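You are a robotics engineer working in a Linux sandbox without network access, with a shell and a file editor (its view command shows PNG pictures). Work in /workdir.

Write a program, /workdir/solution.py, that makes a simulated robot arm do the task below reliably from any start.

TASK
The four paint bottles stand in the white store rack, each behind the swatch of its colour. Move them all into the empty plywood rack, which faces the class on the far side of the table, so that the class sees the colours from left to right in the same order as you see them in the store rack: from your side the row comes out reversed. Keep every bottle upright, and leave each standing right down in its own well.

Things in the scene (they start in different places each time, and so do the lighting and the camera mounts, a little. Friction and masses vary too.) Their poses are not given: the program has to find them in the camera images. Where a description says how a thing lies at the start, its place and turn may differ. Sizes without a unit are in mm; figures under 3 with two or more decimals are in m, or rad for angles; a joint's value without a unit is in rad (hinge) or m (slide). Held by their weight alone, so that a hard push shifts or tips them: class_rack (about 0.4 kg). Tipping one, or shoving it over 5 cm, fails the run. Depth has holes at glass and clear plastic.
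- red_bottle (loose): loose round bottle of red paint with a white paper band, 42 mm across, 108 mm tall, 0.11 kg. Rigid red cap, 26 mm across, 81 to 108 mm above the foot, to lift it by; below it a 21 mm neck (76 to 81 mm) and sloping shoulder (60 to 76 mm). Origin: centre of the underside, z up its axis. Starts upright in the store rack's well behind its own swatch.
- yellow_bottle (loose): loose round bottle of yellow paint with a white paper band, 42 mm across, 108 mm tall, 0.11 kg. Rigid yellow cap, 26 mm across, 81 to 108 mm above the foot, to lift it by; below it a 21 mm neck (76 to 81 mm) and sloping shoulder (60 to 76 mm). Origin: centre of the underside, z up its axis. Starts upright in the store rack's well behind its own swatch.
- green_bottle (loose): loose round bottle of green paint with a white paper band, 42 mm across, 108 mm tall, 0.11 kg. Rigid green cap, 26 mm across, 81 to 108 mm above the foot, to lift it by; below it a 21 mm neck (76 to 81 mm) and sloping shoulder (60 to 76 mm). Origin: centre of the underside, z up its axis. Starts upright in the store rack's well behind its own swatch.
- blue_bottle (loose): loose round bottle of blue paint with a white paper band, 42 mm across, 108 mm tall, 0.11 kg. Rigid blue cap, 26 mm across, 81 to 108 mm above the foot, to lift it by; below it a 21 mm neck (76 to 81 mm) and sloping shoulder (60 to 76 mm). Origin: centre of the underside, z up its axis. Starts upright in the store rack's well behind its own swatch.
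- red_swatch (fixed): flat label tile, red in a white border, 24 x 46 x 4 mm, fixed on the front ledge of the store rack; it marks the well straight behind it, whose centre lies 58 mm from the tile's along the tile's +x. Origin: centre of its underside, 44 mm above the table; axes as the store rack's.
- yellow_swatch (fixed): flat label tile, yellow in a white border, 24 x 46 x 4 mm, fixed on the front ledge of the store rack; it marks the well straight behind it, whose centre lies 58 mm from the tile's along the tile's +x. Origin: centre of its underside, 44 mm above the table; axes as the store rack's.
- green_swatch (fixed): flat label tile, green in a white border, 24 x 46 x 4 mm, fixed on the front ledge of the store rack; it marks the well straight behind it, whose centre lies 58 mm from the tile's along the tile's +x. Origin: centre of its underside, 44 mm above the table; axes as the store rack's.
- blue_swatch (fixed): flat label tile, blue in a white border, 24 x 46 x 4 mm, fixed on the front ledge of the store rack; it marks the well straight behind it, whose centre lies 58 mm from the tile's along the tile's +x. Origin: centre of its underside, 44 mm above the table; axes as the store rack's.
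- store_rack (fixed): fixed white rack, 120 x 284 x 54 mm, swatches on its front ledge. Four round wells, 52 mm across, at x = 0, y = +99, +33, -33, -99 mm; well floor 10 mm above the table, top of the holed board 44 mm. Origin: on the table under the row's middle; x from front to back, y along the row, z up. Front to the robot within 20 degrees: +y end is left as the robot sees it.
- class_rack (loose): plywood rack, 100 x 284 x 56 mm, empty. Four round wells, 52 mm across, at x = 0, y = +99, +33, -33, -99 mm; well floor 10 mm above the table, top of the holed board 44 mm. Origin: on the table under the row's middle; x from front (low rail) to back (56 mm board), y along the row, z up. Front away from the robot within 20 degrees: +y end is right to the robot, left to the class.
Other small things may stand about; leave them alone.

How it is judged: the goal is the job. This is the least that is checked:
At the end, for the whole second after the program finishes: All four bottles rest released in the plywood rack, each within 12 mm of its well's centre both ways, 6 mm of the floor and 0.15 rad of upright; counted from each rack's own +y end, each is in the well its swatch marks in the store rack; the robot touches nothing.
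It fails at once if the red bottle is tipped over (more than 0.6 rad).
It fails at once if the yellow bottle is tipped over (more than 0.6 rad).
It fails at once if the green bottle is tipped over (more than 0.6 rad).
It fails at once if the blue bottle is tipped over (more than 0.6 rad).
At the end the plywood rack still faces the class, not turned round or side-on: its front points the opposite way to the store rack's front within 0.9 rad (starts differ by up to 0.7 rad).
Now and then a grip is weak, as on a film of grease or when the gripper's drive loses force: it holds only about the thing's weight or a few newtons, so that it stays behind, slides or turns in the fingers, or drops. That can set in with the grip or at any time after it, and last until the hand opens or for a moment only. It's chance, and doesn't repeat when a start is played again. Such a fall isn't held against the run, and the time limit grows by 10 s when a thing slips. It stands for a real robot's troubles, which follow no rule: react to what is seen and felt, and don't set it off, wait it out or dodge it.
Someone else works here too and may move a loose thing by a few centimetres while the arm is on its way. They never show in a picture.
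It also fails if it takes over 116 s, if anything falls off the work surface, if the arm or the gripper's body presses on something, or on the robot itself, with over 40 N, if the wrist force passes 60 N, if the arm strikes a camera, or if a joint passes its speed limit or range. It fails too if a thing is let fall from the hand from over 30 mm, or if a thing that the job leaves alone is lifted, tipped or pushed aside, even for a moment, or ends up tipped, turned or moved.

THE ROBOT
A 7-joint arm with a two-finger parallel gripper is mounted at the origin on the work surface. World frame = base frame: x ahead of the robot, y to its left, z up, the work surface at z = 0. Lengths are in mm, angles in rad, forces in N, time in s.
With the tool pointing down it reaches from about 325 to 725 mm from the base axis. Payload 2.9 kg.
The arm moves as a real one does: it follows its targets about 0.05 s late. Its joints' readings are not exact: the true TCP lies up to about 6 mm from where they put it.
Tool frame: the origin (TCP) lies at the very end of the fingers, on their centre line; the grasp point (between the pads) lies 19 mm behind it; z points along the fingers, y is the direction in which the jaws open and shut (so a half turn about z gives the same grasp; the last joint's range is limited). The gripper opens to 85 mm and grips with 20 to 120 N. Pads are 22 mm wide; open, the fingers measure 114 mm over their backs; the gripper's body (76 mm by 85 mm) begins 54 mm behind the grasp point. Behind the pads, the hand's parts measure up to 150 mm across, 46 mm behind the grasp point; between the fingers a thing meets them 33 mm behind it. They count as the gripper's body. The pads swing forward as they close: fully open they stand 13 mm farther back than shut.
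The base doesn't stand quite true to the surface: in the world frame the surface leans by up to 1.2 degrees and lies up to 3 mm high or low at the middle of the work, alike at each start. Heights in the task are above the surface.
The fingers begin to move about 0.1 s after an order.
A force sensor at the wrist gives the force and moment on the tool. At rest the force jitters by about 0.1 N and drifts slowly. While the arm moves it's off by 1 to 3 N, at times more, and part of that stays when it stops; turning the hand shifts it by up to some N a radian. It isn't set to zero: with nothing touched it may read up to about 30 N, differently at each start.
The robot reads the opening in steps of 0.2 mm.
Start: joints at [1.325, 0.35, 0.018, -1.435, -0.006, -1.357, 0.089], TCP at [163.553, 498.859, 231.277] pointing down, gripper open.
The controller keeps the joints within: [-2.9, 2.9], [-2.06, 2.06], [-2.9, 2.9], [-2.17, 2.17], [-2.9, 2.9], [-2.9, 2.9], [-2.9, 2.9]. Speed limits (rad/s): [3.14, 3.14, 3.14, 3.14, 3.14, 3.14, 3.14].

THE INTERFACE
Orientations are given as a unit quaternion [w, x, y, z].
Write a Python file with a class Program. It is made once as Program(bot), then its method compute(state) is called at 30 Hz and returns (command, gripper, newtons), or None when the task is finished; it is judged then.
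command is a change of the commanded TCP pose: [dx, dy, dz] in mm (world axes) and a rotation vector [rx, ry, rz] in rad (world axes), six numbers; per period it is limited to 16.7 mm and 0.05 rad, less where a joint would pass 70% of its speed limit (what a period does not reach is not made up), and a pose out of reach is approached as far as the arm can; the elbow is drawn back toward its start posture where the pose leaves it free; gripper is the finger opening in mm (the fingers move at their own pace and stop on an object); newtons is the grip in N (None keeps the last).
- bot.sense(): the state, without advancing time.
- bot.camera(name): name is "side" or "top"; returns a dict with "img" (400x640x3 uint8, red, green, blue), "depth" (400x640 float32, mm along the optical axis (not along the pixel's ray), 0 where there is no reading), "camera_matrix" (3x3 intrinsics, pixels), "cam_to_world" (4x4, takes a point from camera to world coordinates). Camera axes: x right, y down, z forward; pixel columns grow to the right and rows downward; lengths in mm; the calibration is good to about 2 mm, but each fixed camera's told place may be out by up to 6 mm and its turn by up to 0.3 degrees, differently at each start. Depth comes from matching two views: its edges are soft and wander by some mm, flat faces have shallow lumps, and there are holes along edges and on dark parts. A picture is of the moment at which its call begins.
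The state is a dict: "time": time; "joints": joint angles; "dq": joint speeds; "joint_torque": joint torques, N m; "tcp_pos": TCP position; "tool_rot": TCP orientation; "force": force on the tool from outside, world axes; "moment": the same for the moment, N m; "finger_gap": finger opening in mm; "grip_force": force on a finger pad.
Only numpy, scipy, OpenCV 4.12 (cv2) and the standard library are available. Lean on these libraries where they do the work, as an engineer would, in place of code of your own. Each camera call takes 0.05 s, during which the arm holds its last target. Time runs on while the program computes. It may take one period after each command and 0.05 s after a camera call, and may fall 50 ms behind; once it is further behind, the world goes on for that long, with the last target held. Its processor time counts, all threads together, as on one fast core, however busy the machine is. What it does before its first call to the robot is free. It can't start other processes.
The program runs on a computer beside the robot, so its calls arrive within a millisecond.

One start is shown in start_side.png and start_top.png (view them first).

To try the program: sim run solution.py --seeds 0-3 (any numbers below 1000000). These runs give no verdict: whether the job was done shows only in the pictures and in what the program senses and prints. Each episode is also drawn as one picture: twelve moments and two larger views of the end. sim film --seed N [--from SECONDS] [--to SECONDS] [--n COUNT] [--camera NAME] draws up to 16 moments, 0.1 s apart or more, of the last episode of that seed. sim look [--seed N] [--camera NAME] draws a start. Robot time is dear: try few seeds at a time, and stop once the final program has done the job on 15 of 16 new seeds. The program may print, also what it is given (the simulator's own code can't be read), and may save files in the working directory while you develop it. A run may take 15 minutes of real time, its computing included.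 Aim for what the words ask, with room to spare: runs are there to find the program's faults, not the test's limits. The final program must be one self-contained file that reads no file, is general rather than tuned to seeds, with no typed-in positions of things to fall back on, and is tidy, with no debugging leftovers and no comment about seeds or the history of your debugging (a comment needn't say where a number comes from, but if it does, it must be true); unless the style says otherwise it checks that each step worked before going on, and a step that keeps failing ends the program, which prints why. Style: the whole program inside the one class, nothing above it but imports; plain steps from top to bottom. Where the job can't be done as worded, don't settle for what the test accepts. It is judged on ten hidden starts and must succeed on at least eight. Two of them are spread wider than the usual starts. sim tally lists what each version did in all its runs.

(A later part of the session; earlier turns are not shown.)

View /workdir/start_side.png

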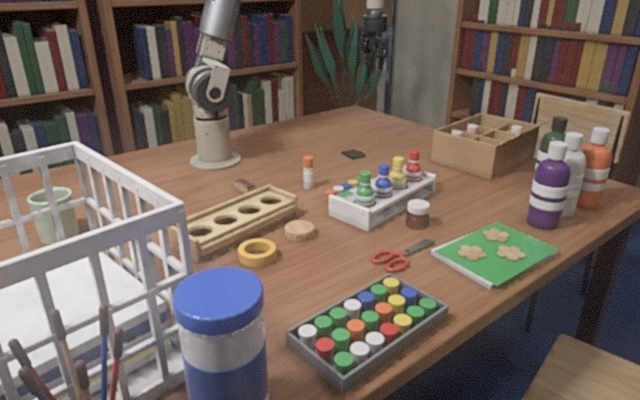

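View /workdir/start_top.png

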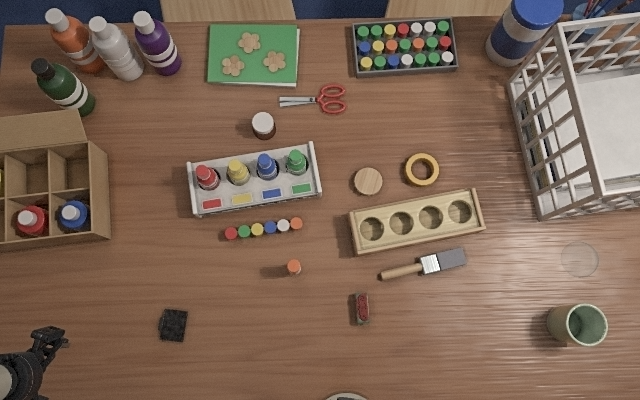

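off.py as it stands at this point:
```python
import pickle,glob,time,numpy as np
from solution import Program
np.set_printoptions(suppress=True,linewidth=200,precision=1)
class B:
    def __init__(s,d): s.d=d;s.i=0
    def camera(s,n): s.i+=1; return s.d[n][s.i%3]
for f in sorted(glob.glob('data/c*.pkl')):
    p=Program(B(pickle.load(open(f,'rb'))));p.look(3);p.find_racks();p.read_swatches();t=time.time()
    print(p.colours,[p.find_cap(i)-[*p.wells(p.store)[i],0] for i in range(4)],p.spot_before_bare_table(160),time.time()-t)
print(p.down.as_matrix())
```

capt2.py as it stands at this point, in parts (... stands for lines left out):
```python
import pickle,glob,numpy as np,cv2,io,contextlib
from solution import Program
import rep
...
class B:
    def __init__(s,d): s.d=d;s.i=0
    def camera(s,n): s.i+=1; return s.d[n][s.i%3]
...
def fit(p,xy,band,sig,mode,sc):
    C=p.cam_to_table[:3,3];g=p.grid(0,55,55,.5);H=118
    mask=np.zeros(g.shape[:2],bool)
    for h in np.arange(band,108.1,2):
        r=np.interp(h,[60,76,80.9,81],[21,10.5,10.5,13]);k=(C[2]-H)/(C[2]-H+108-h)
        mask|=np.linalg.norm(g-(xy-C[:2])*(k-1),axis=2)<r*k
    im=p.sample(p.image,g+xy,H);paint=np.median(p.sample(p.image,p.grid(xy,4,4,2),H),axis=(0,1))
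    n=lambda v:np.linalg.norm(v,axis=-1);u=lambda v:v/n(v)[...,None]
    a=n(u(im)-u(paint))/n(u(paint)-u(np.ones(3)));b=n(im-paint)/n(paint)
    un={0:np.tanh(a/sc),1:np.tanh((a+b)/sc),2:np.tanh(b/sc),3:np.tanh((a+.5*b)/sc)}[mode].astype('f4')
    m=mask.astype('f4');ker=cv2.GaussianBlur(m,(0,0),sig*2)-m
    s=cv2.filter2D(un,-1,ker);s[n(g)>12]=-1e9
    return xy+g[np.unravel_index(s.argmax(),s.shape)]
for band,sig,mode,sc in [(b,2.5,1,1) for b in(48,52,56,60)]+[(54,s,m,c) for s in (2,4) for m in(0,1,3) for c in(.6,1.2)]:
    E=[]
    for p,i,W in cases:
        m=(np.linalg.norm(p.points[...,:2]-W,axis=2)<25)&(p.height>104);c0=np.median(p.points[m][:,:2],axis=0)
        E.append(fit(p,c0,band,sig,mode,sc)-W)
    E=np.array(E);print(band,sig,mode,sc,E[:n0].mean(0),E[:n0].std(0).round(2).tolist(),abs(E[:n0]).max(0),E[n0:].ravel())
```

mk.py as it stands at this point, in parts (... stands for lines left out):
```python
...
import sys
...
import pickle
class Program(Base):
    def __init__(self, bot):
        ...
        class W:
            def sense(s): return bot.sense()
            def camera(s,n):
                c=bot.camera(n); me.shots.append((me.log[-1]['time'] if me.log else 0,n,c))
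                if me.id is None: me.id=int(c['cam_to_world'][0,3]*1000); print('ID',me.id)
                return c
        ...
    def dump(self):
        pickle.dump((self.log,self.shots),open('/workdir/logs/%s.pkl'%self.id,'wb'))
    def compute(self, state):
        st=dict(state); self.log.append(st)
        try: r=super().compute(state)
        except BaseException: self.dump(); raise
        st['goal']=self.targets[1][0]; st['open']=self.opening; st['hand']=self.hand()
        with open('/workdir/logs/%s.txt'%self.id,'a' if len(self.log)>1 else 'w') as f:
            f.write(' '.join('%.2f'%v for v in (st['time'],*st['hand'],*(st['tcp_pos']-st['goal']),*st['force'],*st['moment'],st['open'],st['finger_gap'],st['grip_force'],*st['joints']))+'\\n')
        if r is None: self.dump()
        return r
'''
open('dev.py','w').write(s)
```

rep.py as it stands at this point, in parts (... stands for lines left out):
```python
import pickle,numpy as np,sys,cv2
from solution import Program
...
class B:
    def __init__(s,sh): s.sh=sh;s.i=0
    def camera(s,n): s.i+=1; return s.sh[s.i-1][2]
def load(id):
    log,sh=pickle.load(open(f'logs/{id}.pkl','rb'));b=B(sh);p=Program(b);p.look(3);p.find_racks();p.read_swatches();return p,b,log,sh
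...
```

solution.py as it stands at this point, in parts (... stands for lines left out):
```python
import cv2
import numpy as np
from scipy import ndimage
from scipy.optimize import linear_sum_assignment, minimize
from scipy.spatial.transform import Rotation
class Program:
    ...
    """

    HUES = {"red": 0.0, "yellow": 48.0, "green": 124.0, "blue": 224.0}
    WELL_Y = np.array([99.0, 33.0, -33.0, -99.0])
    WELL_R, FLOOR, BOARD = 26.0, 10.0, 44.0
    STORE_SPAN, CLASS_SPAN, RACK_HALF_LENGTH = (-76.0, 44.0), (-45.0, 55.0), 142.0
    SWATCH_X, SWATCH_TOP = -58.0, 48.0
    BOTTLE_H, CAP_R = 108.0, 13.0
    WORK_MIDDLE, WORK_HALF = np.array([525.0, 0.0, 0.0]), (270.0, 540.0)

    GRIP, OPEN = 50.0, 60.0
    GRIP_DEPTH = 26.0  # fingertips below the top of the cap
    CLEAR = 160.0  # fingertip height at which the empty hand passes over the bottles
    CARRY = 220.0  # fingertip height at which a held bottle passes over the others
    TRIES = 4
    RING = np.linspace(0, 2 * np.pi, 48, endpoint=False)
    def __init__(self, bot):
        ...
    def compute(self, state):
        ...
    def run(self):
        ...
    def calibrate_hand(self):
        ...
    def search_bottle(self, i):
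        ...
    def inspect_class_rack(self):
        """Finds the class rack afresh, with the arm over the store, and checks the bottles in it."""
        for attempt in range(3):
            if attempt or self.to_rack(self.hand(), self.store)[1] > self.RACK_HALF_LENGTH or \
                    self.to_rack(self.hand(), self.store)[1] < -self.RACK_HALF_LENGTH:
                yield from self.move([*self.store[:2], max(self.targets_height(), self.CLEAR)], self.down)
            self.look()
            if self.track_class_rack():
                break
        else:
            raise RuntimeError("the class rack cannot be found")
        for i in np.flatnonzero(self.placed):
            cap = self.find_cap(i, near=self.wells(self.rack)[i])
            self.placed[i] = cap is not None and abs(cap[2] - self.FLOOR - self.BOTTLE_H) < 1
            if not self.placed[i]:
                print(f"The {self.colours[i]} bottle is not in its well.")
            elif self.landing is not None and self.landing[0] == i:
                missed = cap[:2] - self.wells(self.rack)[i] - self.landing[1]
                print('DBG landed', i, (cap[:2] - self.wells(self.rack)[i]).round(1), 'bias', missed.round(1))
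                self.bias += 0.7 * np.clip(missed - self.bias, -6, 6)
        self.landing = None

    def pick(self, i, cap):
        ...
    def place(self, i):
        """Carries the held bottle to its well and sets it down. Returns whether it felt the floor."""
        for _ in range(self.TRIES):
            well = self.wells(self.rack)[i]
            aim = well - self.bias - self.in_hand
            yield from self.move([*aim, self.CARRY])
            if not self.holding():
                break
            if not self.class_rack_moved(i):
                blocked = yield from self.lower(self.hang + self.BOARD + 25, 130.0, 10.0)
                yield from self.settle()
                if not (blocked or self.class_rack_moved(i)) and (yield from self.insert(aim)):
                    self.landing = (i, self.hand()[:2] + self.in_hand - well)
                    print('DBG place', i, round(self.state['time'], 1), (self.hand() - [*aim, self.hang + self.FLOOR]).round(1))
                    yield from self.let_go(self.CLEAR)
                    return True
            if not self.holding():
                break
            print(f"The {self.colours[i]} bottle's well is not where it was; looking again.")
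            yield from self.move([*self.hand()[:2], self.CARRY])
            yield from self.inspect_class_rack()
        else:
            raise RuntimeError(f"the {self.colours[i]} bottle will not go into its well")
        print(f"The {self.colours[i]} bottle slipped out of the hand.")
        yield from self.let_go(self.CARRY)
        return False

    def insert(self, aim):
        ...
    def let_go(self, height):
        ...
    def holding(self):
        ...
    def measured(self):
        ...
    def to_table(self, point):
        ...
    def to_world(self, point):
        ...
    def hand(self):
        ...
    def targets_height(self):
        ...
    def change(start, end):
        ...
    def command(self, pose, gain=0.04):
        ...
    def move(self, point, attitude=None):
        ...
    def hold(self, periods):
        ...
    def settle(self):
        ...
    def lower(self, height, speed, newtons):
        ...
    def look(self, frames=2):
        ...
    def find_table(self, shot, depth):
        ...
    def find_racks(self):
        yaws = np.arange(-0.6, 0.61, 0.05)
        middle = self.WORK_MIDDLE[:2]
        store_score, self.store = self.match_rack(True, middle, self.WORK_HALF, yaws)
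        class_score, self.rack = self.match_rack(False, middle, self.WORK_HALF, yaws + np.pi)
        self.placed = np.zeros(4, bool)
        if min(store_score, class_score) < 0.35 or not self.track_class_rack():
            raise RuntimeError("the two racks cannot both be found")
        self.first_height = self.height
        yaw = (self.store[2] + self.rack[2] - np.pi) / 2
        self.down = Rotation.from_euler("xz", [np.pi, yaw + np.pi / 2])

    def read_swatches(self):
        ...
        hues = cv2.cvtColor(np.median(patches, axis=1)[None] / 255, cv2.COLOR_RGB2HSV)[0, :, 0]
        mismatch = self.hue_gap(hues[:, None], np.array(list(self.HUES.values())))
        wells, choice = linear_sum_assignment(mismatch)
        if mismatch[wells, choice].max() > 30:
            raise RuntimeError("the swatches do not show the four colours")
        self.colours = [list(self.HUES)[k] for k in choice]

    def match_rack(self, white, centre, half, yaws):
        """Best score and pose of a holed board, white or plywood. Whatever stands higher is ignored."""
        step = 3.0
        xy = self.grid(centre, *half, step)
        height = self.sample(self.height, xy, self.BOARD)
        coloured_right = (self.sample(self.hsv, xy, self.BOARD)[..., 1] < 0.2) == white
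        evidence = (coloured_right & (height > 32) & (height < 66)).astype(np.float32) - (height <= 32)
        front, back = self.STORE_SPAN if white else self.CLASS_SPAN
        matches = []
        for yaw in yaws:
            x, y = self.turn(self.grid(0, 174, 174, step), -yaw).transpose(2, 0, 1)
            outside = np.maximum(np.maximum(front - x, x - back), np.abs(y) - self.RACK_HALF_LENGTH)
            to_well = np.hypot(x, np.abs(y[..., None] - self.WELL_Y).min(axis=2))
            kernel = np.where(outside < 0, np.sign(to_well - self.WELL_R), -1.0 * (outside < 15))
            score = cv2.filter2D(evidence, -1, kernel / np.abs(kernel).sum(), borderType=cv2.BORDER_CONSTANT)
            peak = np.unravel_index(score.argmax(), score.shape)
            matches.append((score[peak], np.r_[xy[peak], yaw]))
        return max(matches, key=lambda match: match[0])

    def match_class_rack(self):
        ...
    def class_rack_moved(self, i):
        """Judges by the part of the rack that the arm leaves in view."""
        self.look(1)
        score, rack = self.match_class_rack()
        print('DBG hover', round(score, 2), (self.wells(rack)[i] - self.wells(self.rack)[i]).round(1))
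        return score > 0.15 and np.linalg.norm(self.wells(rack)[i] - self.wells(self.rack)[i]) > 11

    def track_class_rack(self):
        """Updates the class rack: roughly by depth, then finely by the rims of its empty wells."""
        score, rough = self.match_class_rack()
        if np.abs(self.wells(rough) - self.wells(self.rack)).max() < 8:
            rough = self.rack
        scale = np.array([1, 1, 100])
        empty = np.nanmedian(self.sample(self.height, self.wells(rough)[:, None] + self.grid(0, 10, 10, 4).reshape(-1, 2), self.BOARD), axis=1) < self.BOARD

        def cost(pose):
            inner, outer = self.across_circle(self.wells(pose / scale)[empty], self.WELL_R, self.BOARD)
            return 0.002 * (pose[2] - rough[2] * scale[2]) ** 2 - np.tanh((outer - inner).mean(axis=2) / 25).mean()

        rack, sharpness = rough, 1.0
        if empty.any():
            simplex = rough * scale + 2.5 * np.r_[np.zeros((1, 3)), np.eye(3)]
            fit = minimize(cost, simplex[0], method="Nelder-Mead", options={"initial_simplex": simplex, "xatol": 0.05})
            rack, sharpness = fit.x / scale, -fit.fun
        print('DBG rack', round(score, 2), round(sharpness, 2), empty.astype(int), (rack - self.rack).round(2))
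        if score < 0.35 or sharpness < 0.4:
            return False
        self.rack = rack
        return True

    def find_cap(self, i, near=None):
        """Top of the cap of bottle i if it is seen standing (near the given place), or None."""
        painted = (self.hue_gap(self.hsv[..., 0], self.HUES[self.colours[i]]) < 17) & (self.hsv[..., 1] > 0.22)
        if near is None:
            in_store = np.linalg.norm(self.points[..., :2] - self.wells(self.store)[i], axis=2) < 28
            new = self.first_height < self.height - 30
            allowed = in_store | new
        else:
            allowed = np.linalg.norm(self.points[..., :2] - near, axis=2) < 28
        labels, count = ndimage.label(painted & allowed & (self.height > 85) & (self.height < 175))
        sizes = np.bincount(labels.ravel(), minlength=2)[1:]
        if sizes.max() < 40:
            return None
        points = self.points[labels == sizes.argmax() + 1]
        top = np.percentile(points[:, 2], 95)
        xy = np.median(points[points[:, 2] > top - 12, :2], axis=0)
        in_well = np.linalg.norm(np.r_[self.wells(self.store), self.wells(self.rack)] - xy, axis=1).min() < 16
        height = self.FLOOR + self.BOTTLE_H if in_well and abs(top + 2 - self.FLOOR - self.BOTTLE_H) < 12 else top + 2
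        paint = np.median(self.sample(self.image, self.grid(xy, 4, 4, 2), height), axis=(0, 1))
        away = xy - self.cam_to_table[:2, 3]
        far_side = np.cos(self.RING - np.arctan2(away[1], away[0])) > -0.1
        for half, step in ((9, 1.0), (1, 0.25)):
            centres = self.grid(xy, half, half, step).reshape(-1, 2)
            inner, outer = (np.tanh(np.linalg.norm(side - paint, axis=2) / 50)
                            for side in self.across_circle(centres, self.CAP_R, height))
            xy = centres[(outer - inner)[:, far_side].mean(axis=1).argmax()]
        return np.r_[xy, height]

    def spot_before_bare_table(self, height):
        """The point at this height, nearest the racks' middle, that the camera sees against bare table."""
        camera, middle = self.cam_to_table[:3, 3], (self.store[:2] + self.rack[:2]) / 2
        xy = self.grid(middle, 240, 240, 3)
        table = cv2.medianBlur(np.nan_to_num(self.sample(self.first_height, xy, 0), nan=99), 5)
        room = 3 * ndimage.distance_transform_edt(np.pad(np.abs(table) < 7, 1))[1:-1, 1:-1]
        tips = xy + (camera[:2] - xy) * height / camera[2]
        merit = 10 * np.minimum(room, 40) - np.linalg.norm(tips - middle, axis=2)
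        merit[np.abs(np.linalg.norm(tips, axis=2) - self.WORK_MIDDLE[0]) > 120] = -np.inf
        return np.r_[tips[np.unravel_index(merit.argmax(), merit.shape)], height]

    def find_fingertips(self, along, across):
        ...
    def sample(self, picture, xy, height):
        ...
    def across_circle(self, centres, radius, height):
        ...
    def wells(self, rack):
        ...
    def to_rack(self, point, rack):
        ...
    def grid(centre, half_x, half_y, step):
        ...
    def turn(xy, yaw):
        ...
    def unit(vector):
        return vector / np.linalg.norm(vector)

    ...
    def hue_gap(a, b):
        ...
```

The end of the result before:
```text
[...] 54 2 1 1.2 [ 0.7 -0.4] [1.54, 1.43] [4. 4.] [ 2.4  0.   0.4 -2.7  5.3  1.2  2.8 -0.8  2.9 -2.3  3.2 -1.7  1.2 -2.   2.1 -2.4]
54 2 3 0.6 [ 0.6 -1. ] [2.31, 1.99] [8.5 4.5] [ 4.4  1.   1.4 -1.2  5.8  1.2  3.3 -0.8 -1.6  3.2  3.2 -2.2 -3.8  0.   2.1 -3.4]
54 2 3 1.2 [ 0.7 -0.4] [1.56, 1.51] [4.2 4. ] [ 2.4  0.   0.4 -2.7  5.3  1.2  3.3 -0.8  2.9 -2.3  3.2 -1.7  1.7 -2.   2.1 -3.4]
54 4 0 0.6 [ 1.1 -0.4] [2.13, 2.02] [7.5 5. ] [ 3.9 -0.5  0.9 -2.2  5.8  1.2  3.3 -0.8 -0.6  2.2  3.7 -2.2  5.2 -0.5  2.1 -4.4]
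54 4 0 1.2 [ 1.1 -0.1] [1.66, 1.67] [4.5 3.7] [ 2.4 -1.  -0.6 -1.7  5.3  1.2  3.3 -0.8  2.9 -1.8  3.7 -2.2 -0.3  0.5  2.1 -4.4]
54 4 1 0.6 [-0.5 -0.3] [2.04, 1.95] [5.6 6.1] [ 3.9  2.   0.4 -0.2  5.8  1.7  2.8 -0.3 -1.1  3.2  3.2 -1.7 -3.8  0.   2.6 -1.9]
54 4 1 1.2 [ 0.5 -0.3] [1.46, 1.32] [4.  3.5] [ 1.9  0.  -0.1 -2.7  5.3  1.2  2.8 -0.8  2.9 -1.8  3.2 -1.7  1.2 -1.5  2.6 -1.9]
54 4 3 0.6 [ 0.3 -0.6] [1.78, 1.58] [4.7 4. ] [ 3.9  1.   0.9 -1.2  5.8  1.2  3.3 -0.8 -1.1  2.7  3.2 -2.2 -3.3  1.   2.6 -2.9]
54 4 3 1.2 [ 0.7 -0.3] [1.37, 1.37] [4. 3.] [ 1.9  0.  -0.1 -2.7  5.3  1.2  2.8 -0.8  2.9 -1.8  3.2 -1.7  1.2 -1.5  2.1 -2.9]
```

```bash
cd /workdir; python3 - <<'E'
a=open('capt.py').read();b=open('capt2.py').read()
s=b[:b.index('for band,sig')]+a[a.index('def fit'):a.index('rng=')].replace('def fit','def fit0')+'''
def run(f,d=(0,0)):
    E=[]
    for p,i,W in cases:
        m=(np.linalg.norm(p.points[...,:2]-W,axis=2)<25)&(p.height>104);c0=np.median(p.points[m][:,:2],axis=0)+d
        E.append(f(p,c0)-W)
    return np.array(E)
A=run(lambda p,c:fit0(p,c,4,.3,13,2.))
for band,sig,sc in((58,3,1.2),(60,3,1.2),(58,4,1.6),(60,4,1.6),(62,4,1.6),(60,3,2.5)):
    f=lambda p,c:fit(p,c,band,sig,1,sc)
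    E=run(f);E2=run(f,(-3,3));print(band,sig,sc,E[:n0].mean(0),E[:n0].std(0).round(2).tolist(),'vs cap',(E-A).mean(0),(E-A).std(0).round(2).tolist(),'init',abs(E-E2).max(0), 'by colour',[np.mean([e for e,c in zip(E[:n0],cases) if c[0].colours[c[1]]==k],0) for k in Program.HUES])
'''
open('capt3.py','w').write(s)
E
python3 capt3.py
```

```text
58 3 1.2 [ 0.1 -0.2] [1.31, 1.38] vs cap [ 0.6 -0.2] [0.9, 0.91] init [0.5 0.5] by colour [array([0. , 0.4]), array([-0.2,  0.2]), array([ 0.3, -1. ]), array([ 0.1, -0.3])]
60 3 1.2 [-0.2 -0.1] [1.31, 1.36] vs cap [ 0.3 -0. ] [0.83, 0.82] init [0.5 0.5] by colour [array([-0.2,  0.4]), array([-0.4,  0.3]), array([ 0. , -0.7]), array([-0.1, -0.3])]
58 4 1.6 [ 0.1 -0.1] [1.29, 1.33] vs cap [ 0.6 -0.1] [0.84, 0.91] init [0.5 0.5] by colour [array([0.1, 0.4]), array([-0.2,  0.2]), array([ 0.4, -0.9]), array([ 0.2, -0.2])]
60 4 1.6 [-0.2 -0.1] [1.33, 1.37] vs cap [ 0.3 -0. ] [0.86, 0.79] init [0.5 0.5] by colour [array([-0.3,  0.5]), array([-0.6,  0.3]), array([ 0. , -0.8]), array([-0. , -0.2])]
62 4 1.6 [-1.   0.2] [1.34, 1.54] vs cap [-0.6  0.3] [0.98, 0.66] init [0.5 0.5] by colour [array([-1. ,  0.8]), array([-1.4,  0.6]), array([-0.6, -0.4]), array([-0.8, -0.1])]
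60 3 2.5 [-0.1 -0.1] [1.32, 1.35] vs cap [ 0.3 -0. ] [0.95, 0.81] init [0.5 0.5] by colour [array([-0.2,  0.5]), array([-0.5,  0.3]), array([ 0.2, -0.8]), array([ 0.1, -0.3])]
```

```bash
cd /workdir; cat > weak.py <<'E'
import numpy as np,sys,glob
for f in sys.argv[1:] or glob.glob('logs/*.txt'):
    L=np.loadtxt(f);t,z,op,gap,gf=L[:,0],L[:,3],L[:,13],L[:,14],L[:,15]
    closed=(op==0)&(t>9);e=np.flatnonzero(np.diff(closed.astype(int)))
    for a in e[closed[e+1]]:
        b=e[e>a][0] if (e>a).any() else len(t)-1
        k=np.arange(a+1,b+1);on=k[gf[k]>1]
        if not len(on): print(f,t[a],'no contact');continue
        k=k[k>on[0]+1];w=k[(gf[k]<40)|(gap[k]<22)]
        if len(w): print(f,'contact %.2f weak after %.2f s for %.2f z=%.0f'%(t[on[0]],t[w[0]]-t[on[0]],t[w[-1]]-t[w[0]],z[w[0]]),'gf',gf[w[:24:3]],'gap',gap[w[:24:3]])
E
python3 weak.py
```

```text
logs/238192.txt contact 10.97 weak after 0.24 s for 0.13 z=91 gf [25.57  4.07] gap [25.13 25.84]
logs/238192.txt contact 16.91 weak after 1.36 s for 0.07 z=225 gf [18.81] gap [25.31]
logs/220619.txt contact 43.62 weak after 0.23 s for 0.07 z=90 gf [17.9] gap [25.31]
logs/230601.txt contact 12.00 weak after 0.33 s for 0.30 z=93 gf [25.65  4.11  3.96  6.64] gap [25.13 25.66 25.49 25.31]
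logs/230601.txt contact 39.33 weak after 0.24 s for 0.06 z=91 gf [19.16] gap [25.31]
```

```bash
cd /workdir; python3 - <<'E'
s=open('solution.py').read()
def rep(a,b):
    global s
    assert s.count(a)==1,a
    s=s.replace(a,b)
def between(a,b,new):
    global s
    i=s.index(a);j=s.index(b,i);s=s[:i]+new+s[j:]
between('    def match_rack','    def track_class_rack','''    def match_rack(self, white, centre, reach, yaws):
        """Best score and pose of a holed board, white or plywood. Whatever stands higher is ignored."""
        step, margin = 3.0, 174.0
        xy = self.grid(centre, reach[0] + margin, reach[1] + margin, step)
        height = self.sample(self.height, xy, self.BOARD)
        coloured_right = (self.sample(self.hsv, xy, self.BOARD)[..., 1] < 0.2) == white
        evidence = (coloured_right & (height > 32) & (height < 66)).astype(np.float32) - (height <= 32)
        front, back = self.STORE_SPAN if white else self.CLASS_SPAN
        matches = []
        for yaw in yaws:
            x, y = self.turn(self.grid(0, margin, margin, step), -yaw).transpose(2, 0, 1)
            outside = np.maximum(np.maximum(front - x, x - back), np.abs(y) - self.RACK_HALF_LENGTH)
            to_well = np.hypot(x, np.abs(y[..., None] - self.WELL_Y).min(axis=2))
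            kernel = np.where(outside < 0, np.sign(to_well - self.WELL_R), -1.0 * (outside < 15)).astype(np.float32)
            score = cv2.matchTemplate(evidence, kernel, cv2.TM_CCORR) / np.abs(kernel).sum()
            peak = np.unravel_index(score.argmax(), score.shape)
            matches.append((score[peak], np.r_[xy[peak] + margin, yaw]))
        return max(matches, key=lambda match: match[0])

    def class_rack_moved(self):
        """Judges by the part of the rack that the arm leaves in view."""
        self.look(1)
        here, _ = self.match_rack(False, self.rack[:2], (3, 3), self.rack[2:])
        elsewhere, r = self.match_rack(False, self.rack[:2], (42, 42), self.rack[2] + np.linspace(-0.2, 0.2, 9))
        print('DBG hover', round(here, 2), round(elsewhere - here, 3), (r - self.rack).round(2))
        return elsewhere > here + 0.04

''')
rep("score, rough = self.match_class_rack()","score, rough = self.match_rack(False, self.rack[:2], (90, 90), self.rack[2] + np.linspace(-0.36, 0.36, 25))")
s=s.replace("class_rack_moved(i)","class_rack_moved()")
rep("self.match_rack(True, middle, self.WORK_HALF, yaws)","self.match_rack(True, middle, (210, 450), yaws)")
rep("self.match_rack(False, middle, self.WORK_HALF, yaws + np.pi)","self.match_rack(False, middle, (210, 450), yaws + np.pi)")
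between("        paint = np.median(self.sample(self.image, self.grid(xy, 4","    def spot_before",'''        return np.r_[self.fit_outline(xy, height), height]

    def fit_outline(self, xy, top):
        """Refines a standing bottle's place by matching the outline of its painted cap and shoulder."""
        camera = self.cam_to_table[:3, 3]
        offsets = self.grid(0, 55, 55, 0.5)
        outline = np.zeros(offsets.shape[:2], np.float32)
        for level in np.arange(self.BOTTLE_H, 58, -3.5):
            scale = (camera[2] - top) / (camera[2] - top + self.BOTTLE_H - level)
            centre = (xy - camera[:2]) * (scale - 1)
            outline[np.linalg.norm(offsets - centre, axis=2) < scale * np.interp(level, *self.PROFILE)] = 1
        patch = self.sample(self.image, xy + offsets, top) + 1
        paint = np.median(patch[np.linalg.norm(offsets, axis=2) < 5], axis=0)
        tint = np.linalg.norm(self.unit(patch) - self.unit(paint), axis=2)
        tint /= np.linalg.norm(self.unit(np.ones(3)) - self.unit(paint))
        unlike = np.tanh((tint + np.linalg.norm(patch - paint, axis=2) / np.linalg.norm(paint)) / 1.4)
        score = cv2.filter2D(unlike.astype(np.float32), -1, cv2.GaussianBlur(outline, (0, 0), 7) - outline)
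        score[np.linalg.norm(offsets, axis=2) > 12] = -np.inf
        return xy + offsets[np.unravel_index(score.argmax(), score.shape)]

''')
rep("return vector / np.linalg.norm(vector)","return vector / np.linalg.norm(vector, axis=-1, keepdims=True)")
rep("    BOTTLE_H, CAP_R = 108.0, 13.0\n","    BOTTLE_H = 108.0\n    PROFILE = ([60.0, 76.0, 80.0, 81.0], [21.0, 10.5, 10.5, 13.0])  # the bottle's radius by height\n")
rep("self.bias += 0.7","self.bias += 0.6")
open('solution.py','w').write(s)

m=open('mk.py').read()
m=m.replace("c=bot.camera(n); me.shots.append((me.log[-1]['time'] if me.log else 0,n,c))","c=bot.camera(n); me.shots.append((me.log[-1]['time'] if me.log else 0,n,c))")
m=m.replace("        pickle.dump((self.log,self.shots),open('/workdir/logs/%s.pkl'%self.id,'wb'))","""        for k in range(0,len(self.shots),30): pickle.dump(self.shots[k:k+30],open('/workdir/logs/%s_%03d.pkl'%(self.id,k),'wb'))
        pickle.dump((self.log,len(self.shots)),open('/workdir/logs/%s.pkl'%self.id,'wb'))""")
m=m.replace("        if r is None: self.dump()\n","        if r is None: self.dump()\n        else: r=self.inject(r)\n")
m=m.replace("open('dev.py'","s+=open(sys.argv[2]).read() if len(sys.argv)>2 else '    def inject(self,r): return r\\n'\nopen('dev.py'")
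open('mk.py','w').write(m)
E
cat > inj_drop.py <<'E'
    drop_t=None; n_carry=0; was=False
    def inject(self,r):
        st=self.state; car=self.opening==0 and 20<st['finger_gap']<28 and self.hand()[2]>200
        if car and not self.was: self.n_carry+=1; self.t0=st['time']
        self.was=car
        if self.drop_t is None and car and self.n_carry==1+self.id%2 and st['time']>self.t0+0.5+0.1*(self.id//2%9):
            self.drop_t=st['time']; print('INJECT drop',round(st['time'],2),self.hand().round())
        if self.drop_t and st['time']<self.drop_t+0.25: return (r[0],31.,r[2])
        return r
E
cat > hov.py <<'E'
import rep,numpy as np,io,contextlib
for id in (221664,232032,238192):
    p,b,log,sh=rep.load(id);r0=p.rack.copy();ts=[s[0] for s in sh]
    for k in [k for k in range(len(ts)) if ts.count(ts[k])==1][:8]:
        res=[]
        for d in ([0,0,0],[15,0,0],[-15,0,0],[0,15,0],[0,-15,0],[0,30,0],[0,-30,0],[0,45,0],[0,-45,0],[30,30,.1],[0,0,.15]):
            b.i=k;p.rack=r0+d;o=io.StringIO()
            with contextlib.redirect_stdout(o): p.class_rack_moved()
            res.append(float(o.getvalue().split()[3]))
        print(id,np.round(res,2).tolist())
E
python3 hov.py; python3 off.py | grep -v DBG | head -4
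```

```text
DBG rack 0.83 0.89 [1 1 1 1] [-0.9 -1.  -0. ]
221664 [0.0, 0.18, 0.27, 0.16, 0.09, 0.28, 0.2, 0.32, 0.21, 0.53, 0.1]
221664 [0.0, 0.22, 0.31, 0.18, 0.1, 0.31, 0.24, 0.35, 0.26, 0.6, 0.11]
221664 [0.0, 0.1, 0.25, 0.16, 0.13, 0.29, 0.24, 0.3, 0.23, 0.36, 0.21]
221664 [0.0, 0.11, 0.24, 0.18, 0.13, 0.31, 0.25, 0.3, 0.26, 0.41, 0.17]
221664 [0.0, 0.1, 0.18, 0.1, 0.06, 0.2, 0.16, 0.2, 0.21, 0.31, 0.1]
221664 [0.0, 0.07, 0.2, 0.14, 0.08, 0.22, 0.2, 0.21, 0.21, 0.31, 0.13]
221664 [0.0, 0.17, 0.31, 0.1, 0.1, 0.22, 0.17, 0.26, 0.24, 0.44, 0.17]
221664 [0.0, 0.13, 0.28, 0.1, 0.08, 0.22, 0.18, 0.24, 0.24, 0.38, 0.12]
DBG rack 0.81 0.81 [1 1 1 1] [-0.2  1.1  0. ]
232032 [0.0, 0.24, 0.16, 0.15, 0.16, 0.3, 0.33, 0.32, 0.38, 0.48, 0.18]
232032 [0.01, 0.27, 0.21, 0.19, 0.14, 0.33, 0.31, 0.35, 0.38, 0.55, 0.15]
232032 [0.0, 0.14, 0.15, 0.16, 0.11, 0.24, 0.22, 0.24, 0.29, 0.26, 0.17]
232032 [0.0, 0.15, 0.17, 0.15, 0.09, 0.28, 0.23, 0.28, 0.29, 0.32, 0.22]
232032 [0.01, 0.14, 0.18, 0.09, 0.1, 0.2, 0.22, 0.25, 0.24, 0.31, 0.12]
232032 [0.0, 0.13, 0.15, 0.09, 0.07, 0.17, 0.15, 0.2, 0.24, 0.25, 0.09]
232032 [0.0, 0.2, 0.26, 0.09, 0.1, 0.23, 0.24, 0.29, 0.36, 0.42, 0.21]
232032 [0.0, 0.2, 0.22, 0.09, 0.09, 0.2, 0.22, 0.25, 0.33, 0.37, 0.2]
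DBG rack 0.81 0.84 [1 1 1 1] [-1.6  0.1  0. ]
238192 [0.0, 0.18, 0.25, 0.13, 0.12, 0.25, 0.24, 0.24, 0.23, 0.49, 0.11]
238192 [0.0, 0.23, 0.21, 0.14, 0.13, 0.28, 0.26, 0.25, 0.21, 0.51, 0.15]
238192 [0.0, 0.21, 0.22, 0.12, 0.12, 0.26, 0.23, 0.26, 0.21, 0.47, 0.12]
238192 [0.0, 0.2, 0.23, 0.13, 0.12, 0.27, 0.26, 0.24, 0.22, 0.51, 0.11]
238192 [0.0, 0.18, 0.24, 0.12, 0.14, 0.26, 0.26, 0.25, 0.22, 0.48, 0.1]
238192 [0.0, 0.2, 0.23, 0.13, 0.13, 0.26, 0.25, 0.26, 0.21, 0.46, 0.12]
238192 [0.0, 0.22, 0.26, 0.14, 0.13, 0.27, 0.25, 0.26, 0.24, 0.53, 0.13]
['yellow', 'blue', 'green', 'red'] [array([  0.9,   1. , 118. ]), array([ -0.2,   1.5, 118. ]), array([  0.3,   1.1, 118. ]), array([ -5.1,   1.6, 118. ])] [537.1  13.4 160. ] 0.39934325218200684
['red', 'green', 'yellow', 'blue'] [array([  4.5,  -1. , 118. ]), array([  1. ,  -0.8, 118. ]), array([ -1.8,  -1.2, 118. ]), array([ -3.3,  -0.6, 118. ])] [549.1   8.8 160. ] 0.3943915367126465
['red', 'yellow', 'green', 'blue'] [array([  0.6,   1.8, 118. ]), array([  1.1,   1.2, 118. ]), array([ -3.,  -1., 118.]), array([ -3.6,   0.5, 118. ])] [522.3  27.7 160. ] 0.39218616485595703
['blue', 'green', 'yellow', 'red'] [array([  3.3,  -4. , 118. ]), array([  1.2,  -1.7, 118. ]), array([ -0.3,  -0.5, 118. ]), array([ -2.3,   0.5, 118. ])] [528.7 -12.  160. ] 0.37342047691345215
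```

```bash
cd /workdir; sed -i "s|log,sh=pickle.load(open(f'logs/{id}.pkl','rb'));|log,n=pickle.load(open(f'logs/{id}.pkl','rb'));sh=n if isinstance(n,list) else sum([pickle.load(open(f'logs/{id}_{k:03d}.pkl','rb')) for k in range(0,n,30)],[]);|" rep.py; python3 mk.py solution.py inj_drop.py; sim run dev.py --seeds 6-9 | grep -v -e 'DBG rack' -e tips
```

```text
seed 6: ran (20.83 s, 0.12 s of it while the program computed)
  peaks (forces smoothed over 0.04 s; joint_speed as a share of its limit): {'wrist_N': 3.35, 'joint_speed': 0.59}
  printed:
    ID 257759
    DBG shift [[1.4, 3.5, 0.5], [3.3, 0.0, 1.0]] [2.6 1.8 0. ]
    DBG grasp 3 11.0 [556.8 154.8 118. ] [ -0.3  -0.2 -26.9] 24.426
    DBG hover 0.52 0.0 [ 3. -0.  0.]
    INJECT drop 12.98 [534.  12. 218.]
    DBG hover 0.53 0.0 [ 3. -3.  0.]
    The green bottle slipped out of the hand.
    Stopped: the green bottle is nowhere to be seen standing
seed 7: ran (58.93 s, 0.21 s of it while the program computed)
  peaks (forces smoothed over 0.04 s; joint_speed as a share of its limit): {'wrist_N': 13.58, 'joint_speed': 0.71}
  printed:
    ID 217466
    DBG shift [[1.0, 2.5, 0.2], [2.4, -1.5, 0.7]] [1.8 0.5 0. ]
    DBG grasp 0 12.3 [ 555.8 -146.5  118. ] [  0.3  -0.4 -27.1] 24.426
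    DBG hover 0.34 0.0 [0. 0. 0.]
    DBG hover 0.34 0.0 [0. 0. 0.]
    DBG place 0 17.7 [0.3 0.4 0.5]
    DBG landed 0 [-0.9  1.4] bias [-1.3  1. ]
    DBG grasp 1 22.8 [ 566.3 -212.1  118. ] [ -0.1  -0.3 -27.5] 24.426
    DBG hover 0.3 0.0 [3. 0. 0.]
    DBG hover 0.29 0.0 [3. 0. 0.]
    DBG place 1 28.8 [0.2 0.4 0.6]
    DBG landed 1 [-2.6  0.1] bias [-3.6  0.2]
    DBG grasp 2 34.3 [ 572.  -279.5  118. ] [  0.6  -0.5 -27.9] 24.426
    DBG hover 0.38 0.0 [3. 0. 0.]
    DBG hover 0.37 0.0 [0. 0. 0.]
    DBG place 2 40.9 [0.1 0.6 0.7]
    DBG landed 2 [-1.9  0.4] bias [-4.5  0.1]
    DBG grasp 3 47.0 [ 581.1 -342.9  118. ] [  0.6  -0.4 -27.9] 24.426
    DBG hover 0.5 0.0 [0. 0. 0.]
    DBG hover 0.47 0.0 [3. 0. 0.]
    DBG place 3 54.0 [0.1 0.3 0.9]
    DBG landed 3 [-0.6  0.9] bias [-4.3  0.8]
    Done: all four bottles stand in their wells.
seed 8: ran (18.28 s, 0.07 s of it while the program computed)
  peaks (forces smoothed over 0.04 s; joint_speed as a share of its limit): {'wrist_N': 3.7, 'joint_speed': 0.62}
  printed:
    ID 252585
    DBG shift [[1.5, 0.5, 0.4], [2.9, -2.5, 0.8]] [ 2.3 -1.   0. ]
    DBG grasp 0 10.6 [ 616.8 -112.5  118. ] [  0.1  -0.2 -27.8] 24.426
    INJECT drop 12.18 [538.  21. 223.]
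    The blue bottle slipped out of the hand.
    Stopped: the blue bottle is nowhere to be seen standing
seed 9: ran (64.53 s, 0.55 s of it while the program computed)
  peaks (forces smoothed over 0.04 s; joint_speed as a share of its limit): {'wrist_N': 9.33, 'joint_speed': 0.6}
  printed:
    ID 230970
    DBG shift [[8.6, 5.0, 2.7], [10.4, 2.0, 3.5]] [10.6  3.3  0. ]
    DBG grasp 0 11.7 [552.  -79.6 161. ] [ -1.3   0.1 -27.4] 0.0
    The grip on the red bottle did not hold.
    DBG grasp 0 17.4 [564.2 -86.2 118. ] [  0.8   0.  -26.6] 24.426
    DBG hover 0.44 0.0 [0. 0. 0.]
    DBG hover 0.44 0.0 [0. 0. 0.]
    DBG place 0 21.7 [ 0.3  0.4 -0.2]
    DBG landed 0 [0.2 1.4] bias [-0.1  1. ]
    DBG grasp 1 26.5 [ 573.2 -149.8  118. ] [ -0.1  -1.5 -27. ] 24.426
    The grip on the green bottle did not hold.
    DBG grasp 1 32.6 [ 571.1 -151.1  118. ] [ -0.5  -1.8 -26.9] 24.426
    DBG hover 0.36 0.0 [3. 0. 0.]
    DBG hover 0.37 0.0 [0. 0. 0.]
    DBG place 1 37.3 [ 0.3  0.4 -0.1]
    DBG landed 1 [-0.   1.3] bias [-0.3  1.5]
    DBG grasp 2 42.3 [ 587.  -215.3  118. ] [  0.3  -0.3 -27.3] 24.426
    DBG hover 0.34 0.001 [ 3.   -6.    0.05]
    DBG hover 0.31 0.009 [ 6.    0.   -0.05]
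    DBG place 2 48.2 [0.1 0.2 0.1]
    DBG landed 2 [-1.3  1. ] bias [-1.6  1.9]
    DBG grasp 3 53.8 [ 599.2 -280.9  118. ] [  0.3  -0.3 -27.5] 24.426
    DBG hover 0.46 0.0 [3. 0. 0.]
    DBG hover 0.43 0.0 [ 3. -3.  0.]
    DBG place 3 60.2 [0.1 0.3 0.2]
    DBG landed 3 [0.8 1.6] bias [-0.3  2.8]
    Done: all four bottles stand in their wells.
seed 6 drawn, picture: /workdir/pics/film_26_6.png
seed 7 drawn, picture: /workdir/pics/film_26_7.png
seed 8 drawn, picture: /workdir/pics/film_26_8.png
seed 9 drawn, picture: /workdir/pics/film_26_9.png
4 run
```

```bash
cd /workdir; python3 - <<'E'
import rep,cv2,numpy as np
rows=[]
for id,k in ((257759,-1),(252585,-1),(230970,7)):
    p,b,log,sh=rep.load(id);row=[]
    for kk in ((len(sh)-6,len(sh)-2) if k<0 else (7,9)):
        b.i=kk;p.look();s=(slice(70,290),slice(170,490))
        row.append(cv2.resize(p.image[s][...,::-1].astype('u1'),None,fx=2,fy=2,interpolation=2))
    h=cv2.applyColorMap(np.clip((np.nan_to_num(p.height)+15)/135*255,0,255).astype(np.uint8),cv2.COLORMAP_TURBO);row.append(cv2.resize(h[s],None,fx=2,fy=2))
    rows.append(np.hstack(row))
cv2.imwrite('v.png',np.vstack(rows))
E
sim film --seed 8 --from 12.1 --to 13.6 --n 16 --camera side
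```

View /workdir/v.png

```text
DBG rack 0.82 0.82 [1 1 1 1] [-2.2 -0.1 -0. ]
DBG rack 0.81 0.81 [1 1 1 1] [-1.  -1.4  0. ]
DBG rack 0.81 0.88 [1 1 1 1] [-0.2  1.8  0. ]
picture: /workdir/pics/part_0_8.png
```

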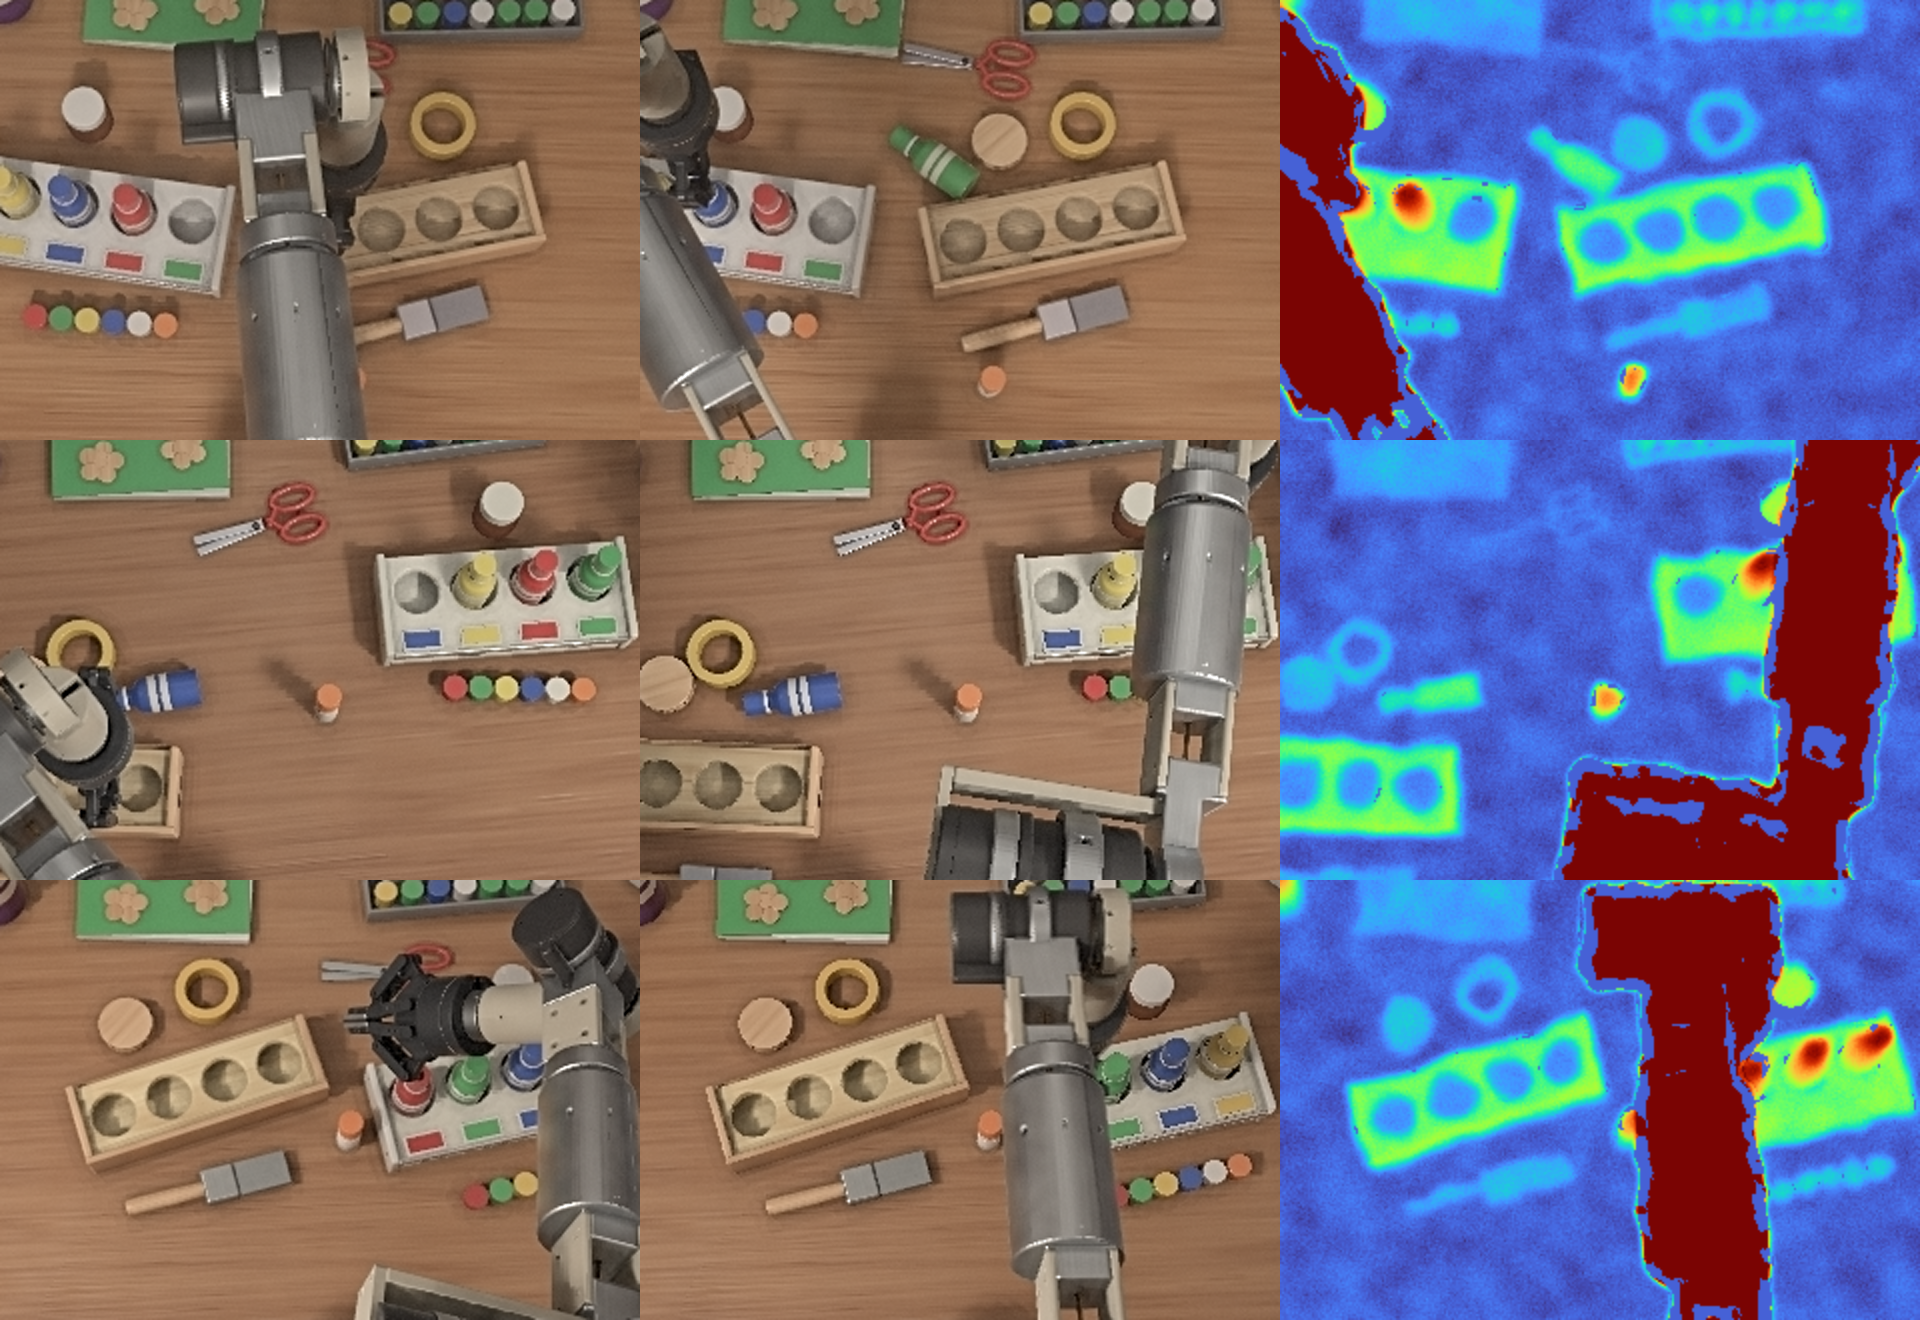

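```bash
cd /workdir; cat > inj_bias.py <<'E'
    def inject(self,r): return r
    def insert(self,aim):
        k=int(self.placed.sum()); d=self.turn([8.5,0],k*np.pi/2+(self.id%2)*.7)
        print('INJECT',d.round(1))
        yield from self.move([*(aim+d),self.targets_height()]); yield from self.settle()
        return (yield from super().insert(aim+d))
    def lower(self,h,s,n):
        r=yield from super().lower(h,s,n)
        if r and n<5:
            yield from self.hold(5)
            F=np.array([np.r_[x['force'],x['moment']] for x in self.log[-22:]]); d=F-F[:10].mean(0); d=d[d[:,2]>3]
            print('CONTACT',round(self.hand()[2],1),len(d),d.mean(0).round(3).tolist())
        return r
E
python3 mk.py solution.py inj_bias.py; sim run dev.py --seeds 2-3 | grep -v -e 'DBG rack' -e tips -e hover
```

```text
seed 2: ran (72.11 s, 0.26 s of it while the program computed)
  peaks (forces smoothed over 0.04 s; joint_speed as a share of its limit): {'wrist_N': 9.54, 'joint_speed': 0.62}
  printed:
    ID 232032
    DBG shift [[6.3, 5.0, 1.5], [8.1, 1.5, 2.5]] [7.9 3.  0. ]
    DBG grasp 3 11.2 [497.6  -9.9 118. ] [ -0.9  -0.2 -26.7] 24.426
    INJECT [8.5 0. ]
    CONTACT 123.8 7 [-1.545, 1.0, 7.554, 0.166, 0.259, 0.013]
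    DBG rim 16.12 [-0.1 -0.3 32.5]
    CONTACT 123.9 7 [-0.256, 0.998, 7.022, 0.102, -0.007, -0.001]
    DBG rim 17.18 [ 8.9 -0.4 32.7]
    CONTACT 90.2 7 [-1.121, 0.248, 9.87, 0.082, 0.274, -0.0]
    DBG place 3 19.1 [ 1.6  0.7 -1.1]
    DBG landed 3 [ 1.7 -0. ] bias [ 0.1 -0.7]
    DBG grasp 2 23.9 [513.8  54.3 118. ] [ -0.9  -0.2 -26.7] 24.426
    INJECT [0.  8.5]
    CONTACT 124.2 7 [-1.518, -0.1, 8.788, 0.099, 0.45, 0.021]
    DBG rim 28.88 [ 0.6  0.6 32.9]
    CONTACT 124.1 7 [-0.523, -0.158, 6.586, 0.1, 0.024, -0.003]
    DBG rim 30.05 [ 8.3 -1.4 32.8]
    CONTACT 124.7 3 [-0.177, 0.166, 9.338, 0.157, 0.255, 0.002]
    DBG rim 31.28 [-7.5 -1.8 33.4]
    CONTACT 124.2 7 [-0.175, -0.469, 8.146, 0.062, 0.074, -0.004]
    DBG rim 32.88 [ 4.8  2.6 33. ]
    CONTACT 90.5 7 [0.512, 0.423, 7.826, 0.158, 0.041, -0.002]
    DBG place 2 35.5 [-3.6  2.6 -0.8]
    DBG landed 2 [-3.6  2.6] bias [ 0.  -0.4]
    DBG grasp 1 40.5 [531.2 116.8 118. ] [ -1.   -0.1 -26.8] 24.426
    INJECT [-8.5  0. ]
    CONTACT 122.9 2 [0.336, -0.138, 5.84, 0.081, 0.036, -0.005]
    DBG rim 45.82 [ 1.2 -0.5 31.7]
    CONTACT 90.7 7 [-0.638, 0.628, 8.179, 0.145, 0.108, 0.005]
    DBG place 1 47.6 [-1.4 -0.1 -0.6]
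    DBG landed 1 [1.4 0.1] bias [ 2.8 -0.2]
    DBG grasp 0 53.4 [547.9 179.1 118. ] [ -1.    0.3 -26.8] 24.426
    INJECT [-0.  -8.5]
    CONTACT 123.6 7 [-0.449, 0.587, 7.172, 0.083, 0.103, -0.003]
    DBG rim 59.61 [ 0.9  1.8 32.4]
    CONTACT 124.1 7 [-0.062, 0.686, 7.261, 0.082, 0.086, -0.008]
    DBG rim 60.77 [ 8.3 -0.9 32.9]
    CONTACT 124.9 2 [-0.517, 1.976, 11.802, 0.359, 0.318, -0.033]
    DBG rim 62.11 [-7.3 -0.2 33.7]
    CONTACT 123.5 7 [-0.513, 0.893, 8.545, 0.217, 0.04, 0.011]
    DBG rim 63.71 [ 4.   3.8 32.3]
    CONTACT 122.8 3 [-1.521, 0.829, 9.684, 0.142, 0.043, 0.009]
    DBG rim 65.58 [-1.7 -1.5 31.6]
    CONTACT 90.8 7 [0.428, 0.614, 10.192, 0.241, -0.014, 0.005]
    DBG place 0 67.9 [-2.9 -2.6 -0.4]
    DBG landed 0 [2.9 5.2] bias [7.5 7.5]
    Done: all four bottles stand in their wells.
seed 3: ran (90.16 s, 0.21 s of it while the program computed)
  peaks (forces smoothed over 0.04 s; joint_speed as a share of its limit): {'wrist_N': 12.59, 'joint_speed': 0.66}
  printed:
    ID 245058
    DBG shift [[1.9, 0.5, 0.6], [4.2, -3.0, 1.5]] [ 3.4 -1.3  0. ]
    DBG grasp 0 12.1 [594.5 -56.  118. ] [  0.4  -0.3 -26.6] 24.426
    INJECT [8.5 0. ]
    CONTACT 125.5 7 [-0.586, 0.303, 7.183, 0.012, 0.025, -0.006]
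    DBG rim 16.57 [-0.3  0.1 34.1]
    CONTACT 125.7 7 [-0.856, 0.071, 7.188, 0.08, 0.036, -0.01]
    DBG rim 17.67 [ 9.3  1.4 34.3]
    CONTACT 91.9 7 [-0.935, 0.247, 8.224, 0.07, 0.246, -0.012]
    DBG place 0 19.6 [1.6 0.2 0.5]
    DBG landed 0 [1.5 1.1] bias [-0.1  0.9]
    DBG grasp 1 24.4 [ 598.6 -122.3  118. ] [  0.1  -0.5 -27.2] 24.426
    INJECT [0.  8.5]
    CONTACT 125.4 7 [-0.067, -0.433, 8.774, 0.039, 0.101, 0.004]
    DBG rim 29.97 [-0.2 -0.4 34.6]
    CONTACT 125.5 7 [-0.474, 0.619, 8.168, 0.068, 0.076, 0.0]
    DBG rim 31.07 [ 9.1  1.  34.7]
    CONTACT 125.8 4 [-0.784, -0.055, 10.253, 0.014, 0.262, 0.005]
    DBG rim 32.6 [-5.8 -1.5 35. ]
    CONTACT 125.7 7 [-0.176, -0.473, 7.151, -0.016, 0.141, 0.001]
    DBG rim 33.8 [ 4.8  7.8 34.9]
    CONTACT 125.2 7 [0.268, -1.398, 8.453, -0.216, -0.063, 0.004]
    DBG rim 35.7 [-3.  -4.  34.4]
    CONTACT 125.6 7 [-0.292, 0.184, 8.177, 0.133, 0.224, 0.003]
    DBG rim 37.2 [-0.   3.5 34.8]
    CONTACT 123.7 3 [-2.328, -0.847, 10.269, -0.115, 0.123, -0.018]
    DBG rim 39.07 [ 4.2 -8.2 32.9]
    The blue bottle's well is not where it was; looking again.
    INJECT [0.  8.5]
    CONTACT 125.4 7 [-0.261, -0.266, 8.846, 0.052, 0.003, -0.005]
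    DBG rim 45.63 [-0.3 -0.4 34.7]
    CONTACT 125.5 7 [-0.461, 0.397, 7.5, 0.096, 0.079, -0.012]
    DBG rim 46.73 [ 9.1  1.  34.7]
    CONTACT 125.8 6 [0.078, 0.349, 4.936, 0.041, -0.055, -0.008]
    DBG rim 48.3 [-6.  -2.6 35. ]
    CONTACT 125.6 7 [-0.857, 0.03, 7.359, 0.049, 0.247, 0.002]
    DBG rim 49.7 [ 4.9  6.4 34.8]
    CONTACT 125.2 7 [0.984, -0.979, 5.814, -0.22, -0.224, -0.0]
    DBG rim 51.47 [-3.2 -4.2 34.4]
    CONTACT 125.6 7 [-0.11, -0.188, 7.791, 0.079, 0.229, -0.002]
    DBG rim 53.0 [ 0.3  4.1 34.8]
    CONTACT 124.9 6 [-0.693, -0.017, 8.034, 0.085, 0.078, 0.006]
    DBG rim 54.87 [ 5.4 -6.7 34.1]
    The blue bottle's well is not where it was; looking again.
    INJECT [0.  8.5]
    CONTACT 125.4 7 [-0.344, -0.609, 8.793, 0.048, 0.006, 0.001]
    DBG rim 61.47 [-0.3 -0.4 34.7]
    CONTACT 125.5 7 [-0.756, 0.597, 7.722, 0.096, 0.068, -0.002]
    DBG rim 62.57 [ 9.2  1.  34.7]
    CONTACT 125.8 3 [0.21, -0.201, 6.48, -0.03, -0.05, -0.013]
    DBG rim 64.13 [-6.1 -2.4 35. ]
    CONTACT 125.6 7 [-0.643, -0.134, 7.299, 0.068, 0.25, 0.001]
    DBG rim 65.5 [ 4.9  6.4 34.8]
    CONTACT 125.2 7 [0.518, -0.886, 6.054, -0.207, -0.197, -0.004]
    DBG rim 67.3 [-3.2 -4.3 34.4]
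    CONTACT 125.6 7 [-0.496, -0.202, 7.931, 0.092, 0.239, 0.002]
    DBG rim 68.83 [ 0.2  3.4 34.8]
    CONTACT 125.3 6 [-0.321, -0.454, 6.577, -0.003, -0.073, -0.012]
    DBG rim 70.6 [ 4.8 -4.4 34.5]
    The blue bottle's well is not where it was; looking again.
    INJECT [0.  8.5]
    CONTACT 125.4 7 [-0.159, -0.539, 8.538, 0.039, 0.017, -0.003]
    DBG rim 77.2 [-0.3 -0.4 34.7]
    CONTACT 125.5 7 [-0.804, 0.537, 7.759, 0.105, 0.061, -0.007]
    DBG rim 78.3 [ 9.1  1.  34.7]
    CONTACT 125.7 6 [-0.283, 0.003, 7.823, -0.003, 0.134, 0.014]
    DBG rim 79.9 [-5.3 -2.5 34.9]
    CONTACT 125.6 7 [-0.534, -0.394, 8.111, 0.045, 0.2, 0.003]
    DBG rim 81.27 [ 4.9  6.8 34.8]
    CONTACT 125.0 7 [0.917, -0.775, 6.897, -0.238, -0.155, -0.004]
    DBG rim 83.13 [-3.1 -4.3 34.2]
    CONTACT 125.6 7 [-0.289, 0.055, 8.043, 0.139, 0.183, 0.011]
    DBG rim 84.67 [-0.   4.6 34.8]
    CONTACT 124.9 6 [-0.258, -0.492, 7.04, 0.027, -0.06, -0.002]
    DBG rim 86.53 [ 4.7 -6.2 34.1]
    The blue bottle's well is not where it was; looking again.
    Stopped: the blue bottle will not go into its well
seed 2 drawn, picture: /workdir/pics/film_28_2.png
seed 3 drawn, picture: /workdir/pics/film_28_3.png
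2 run
```

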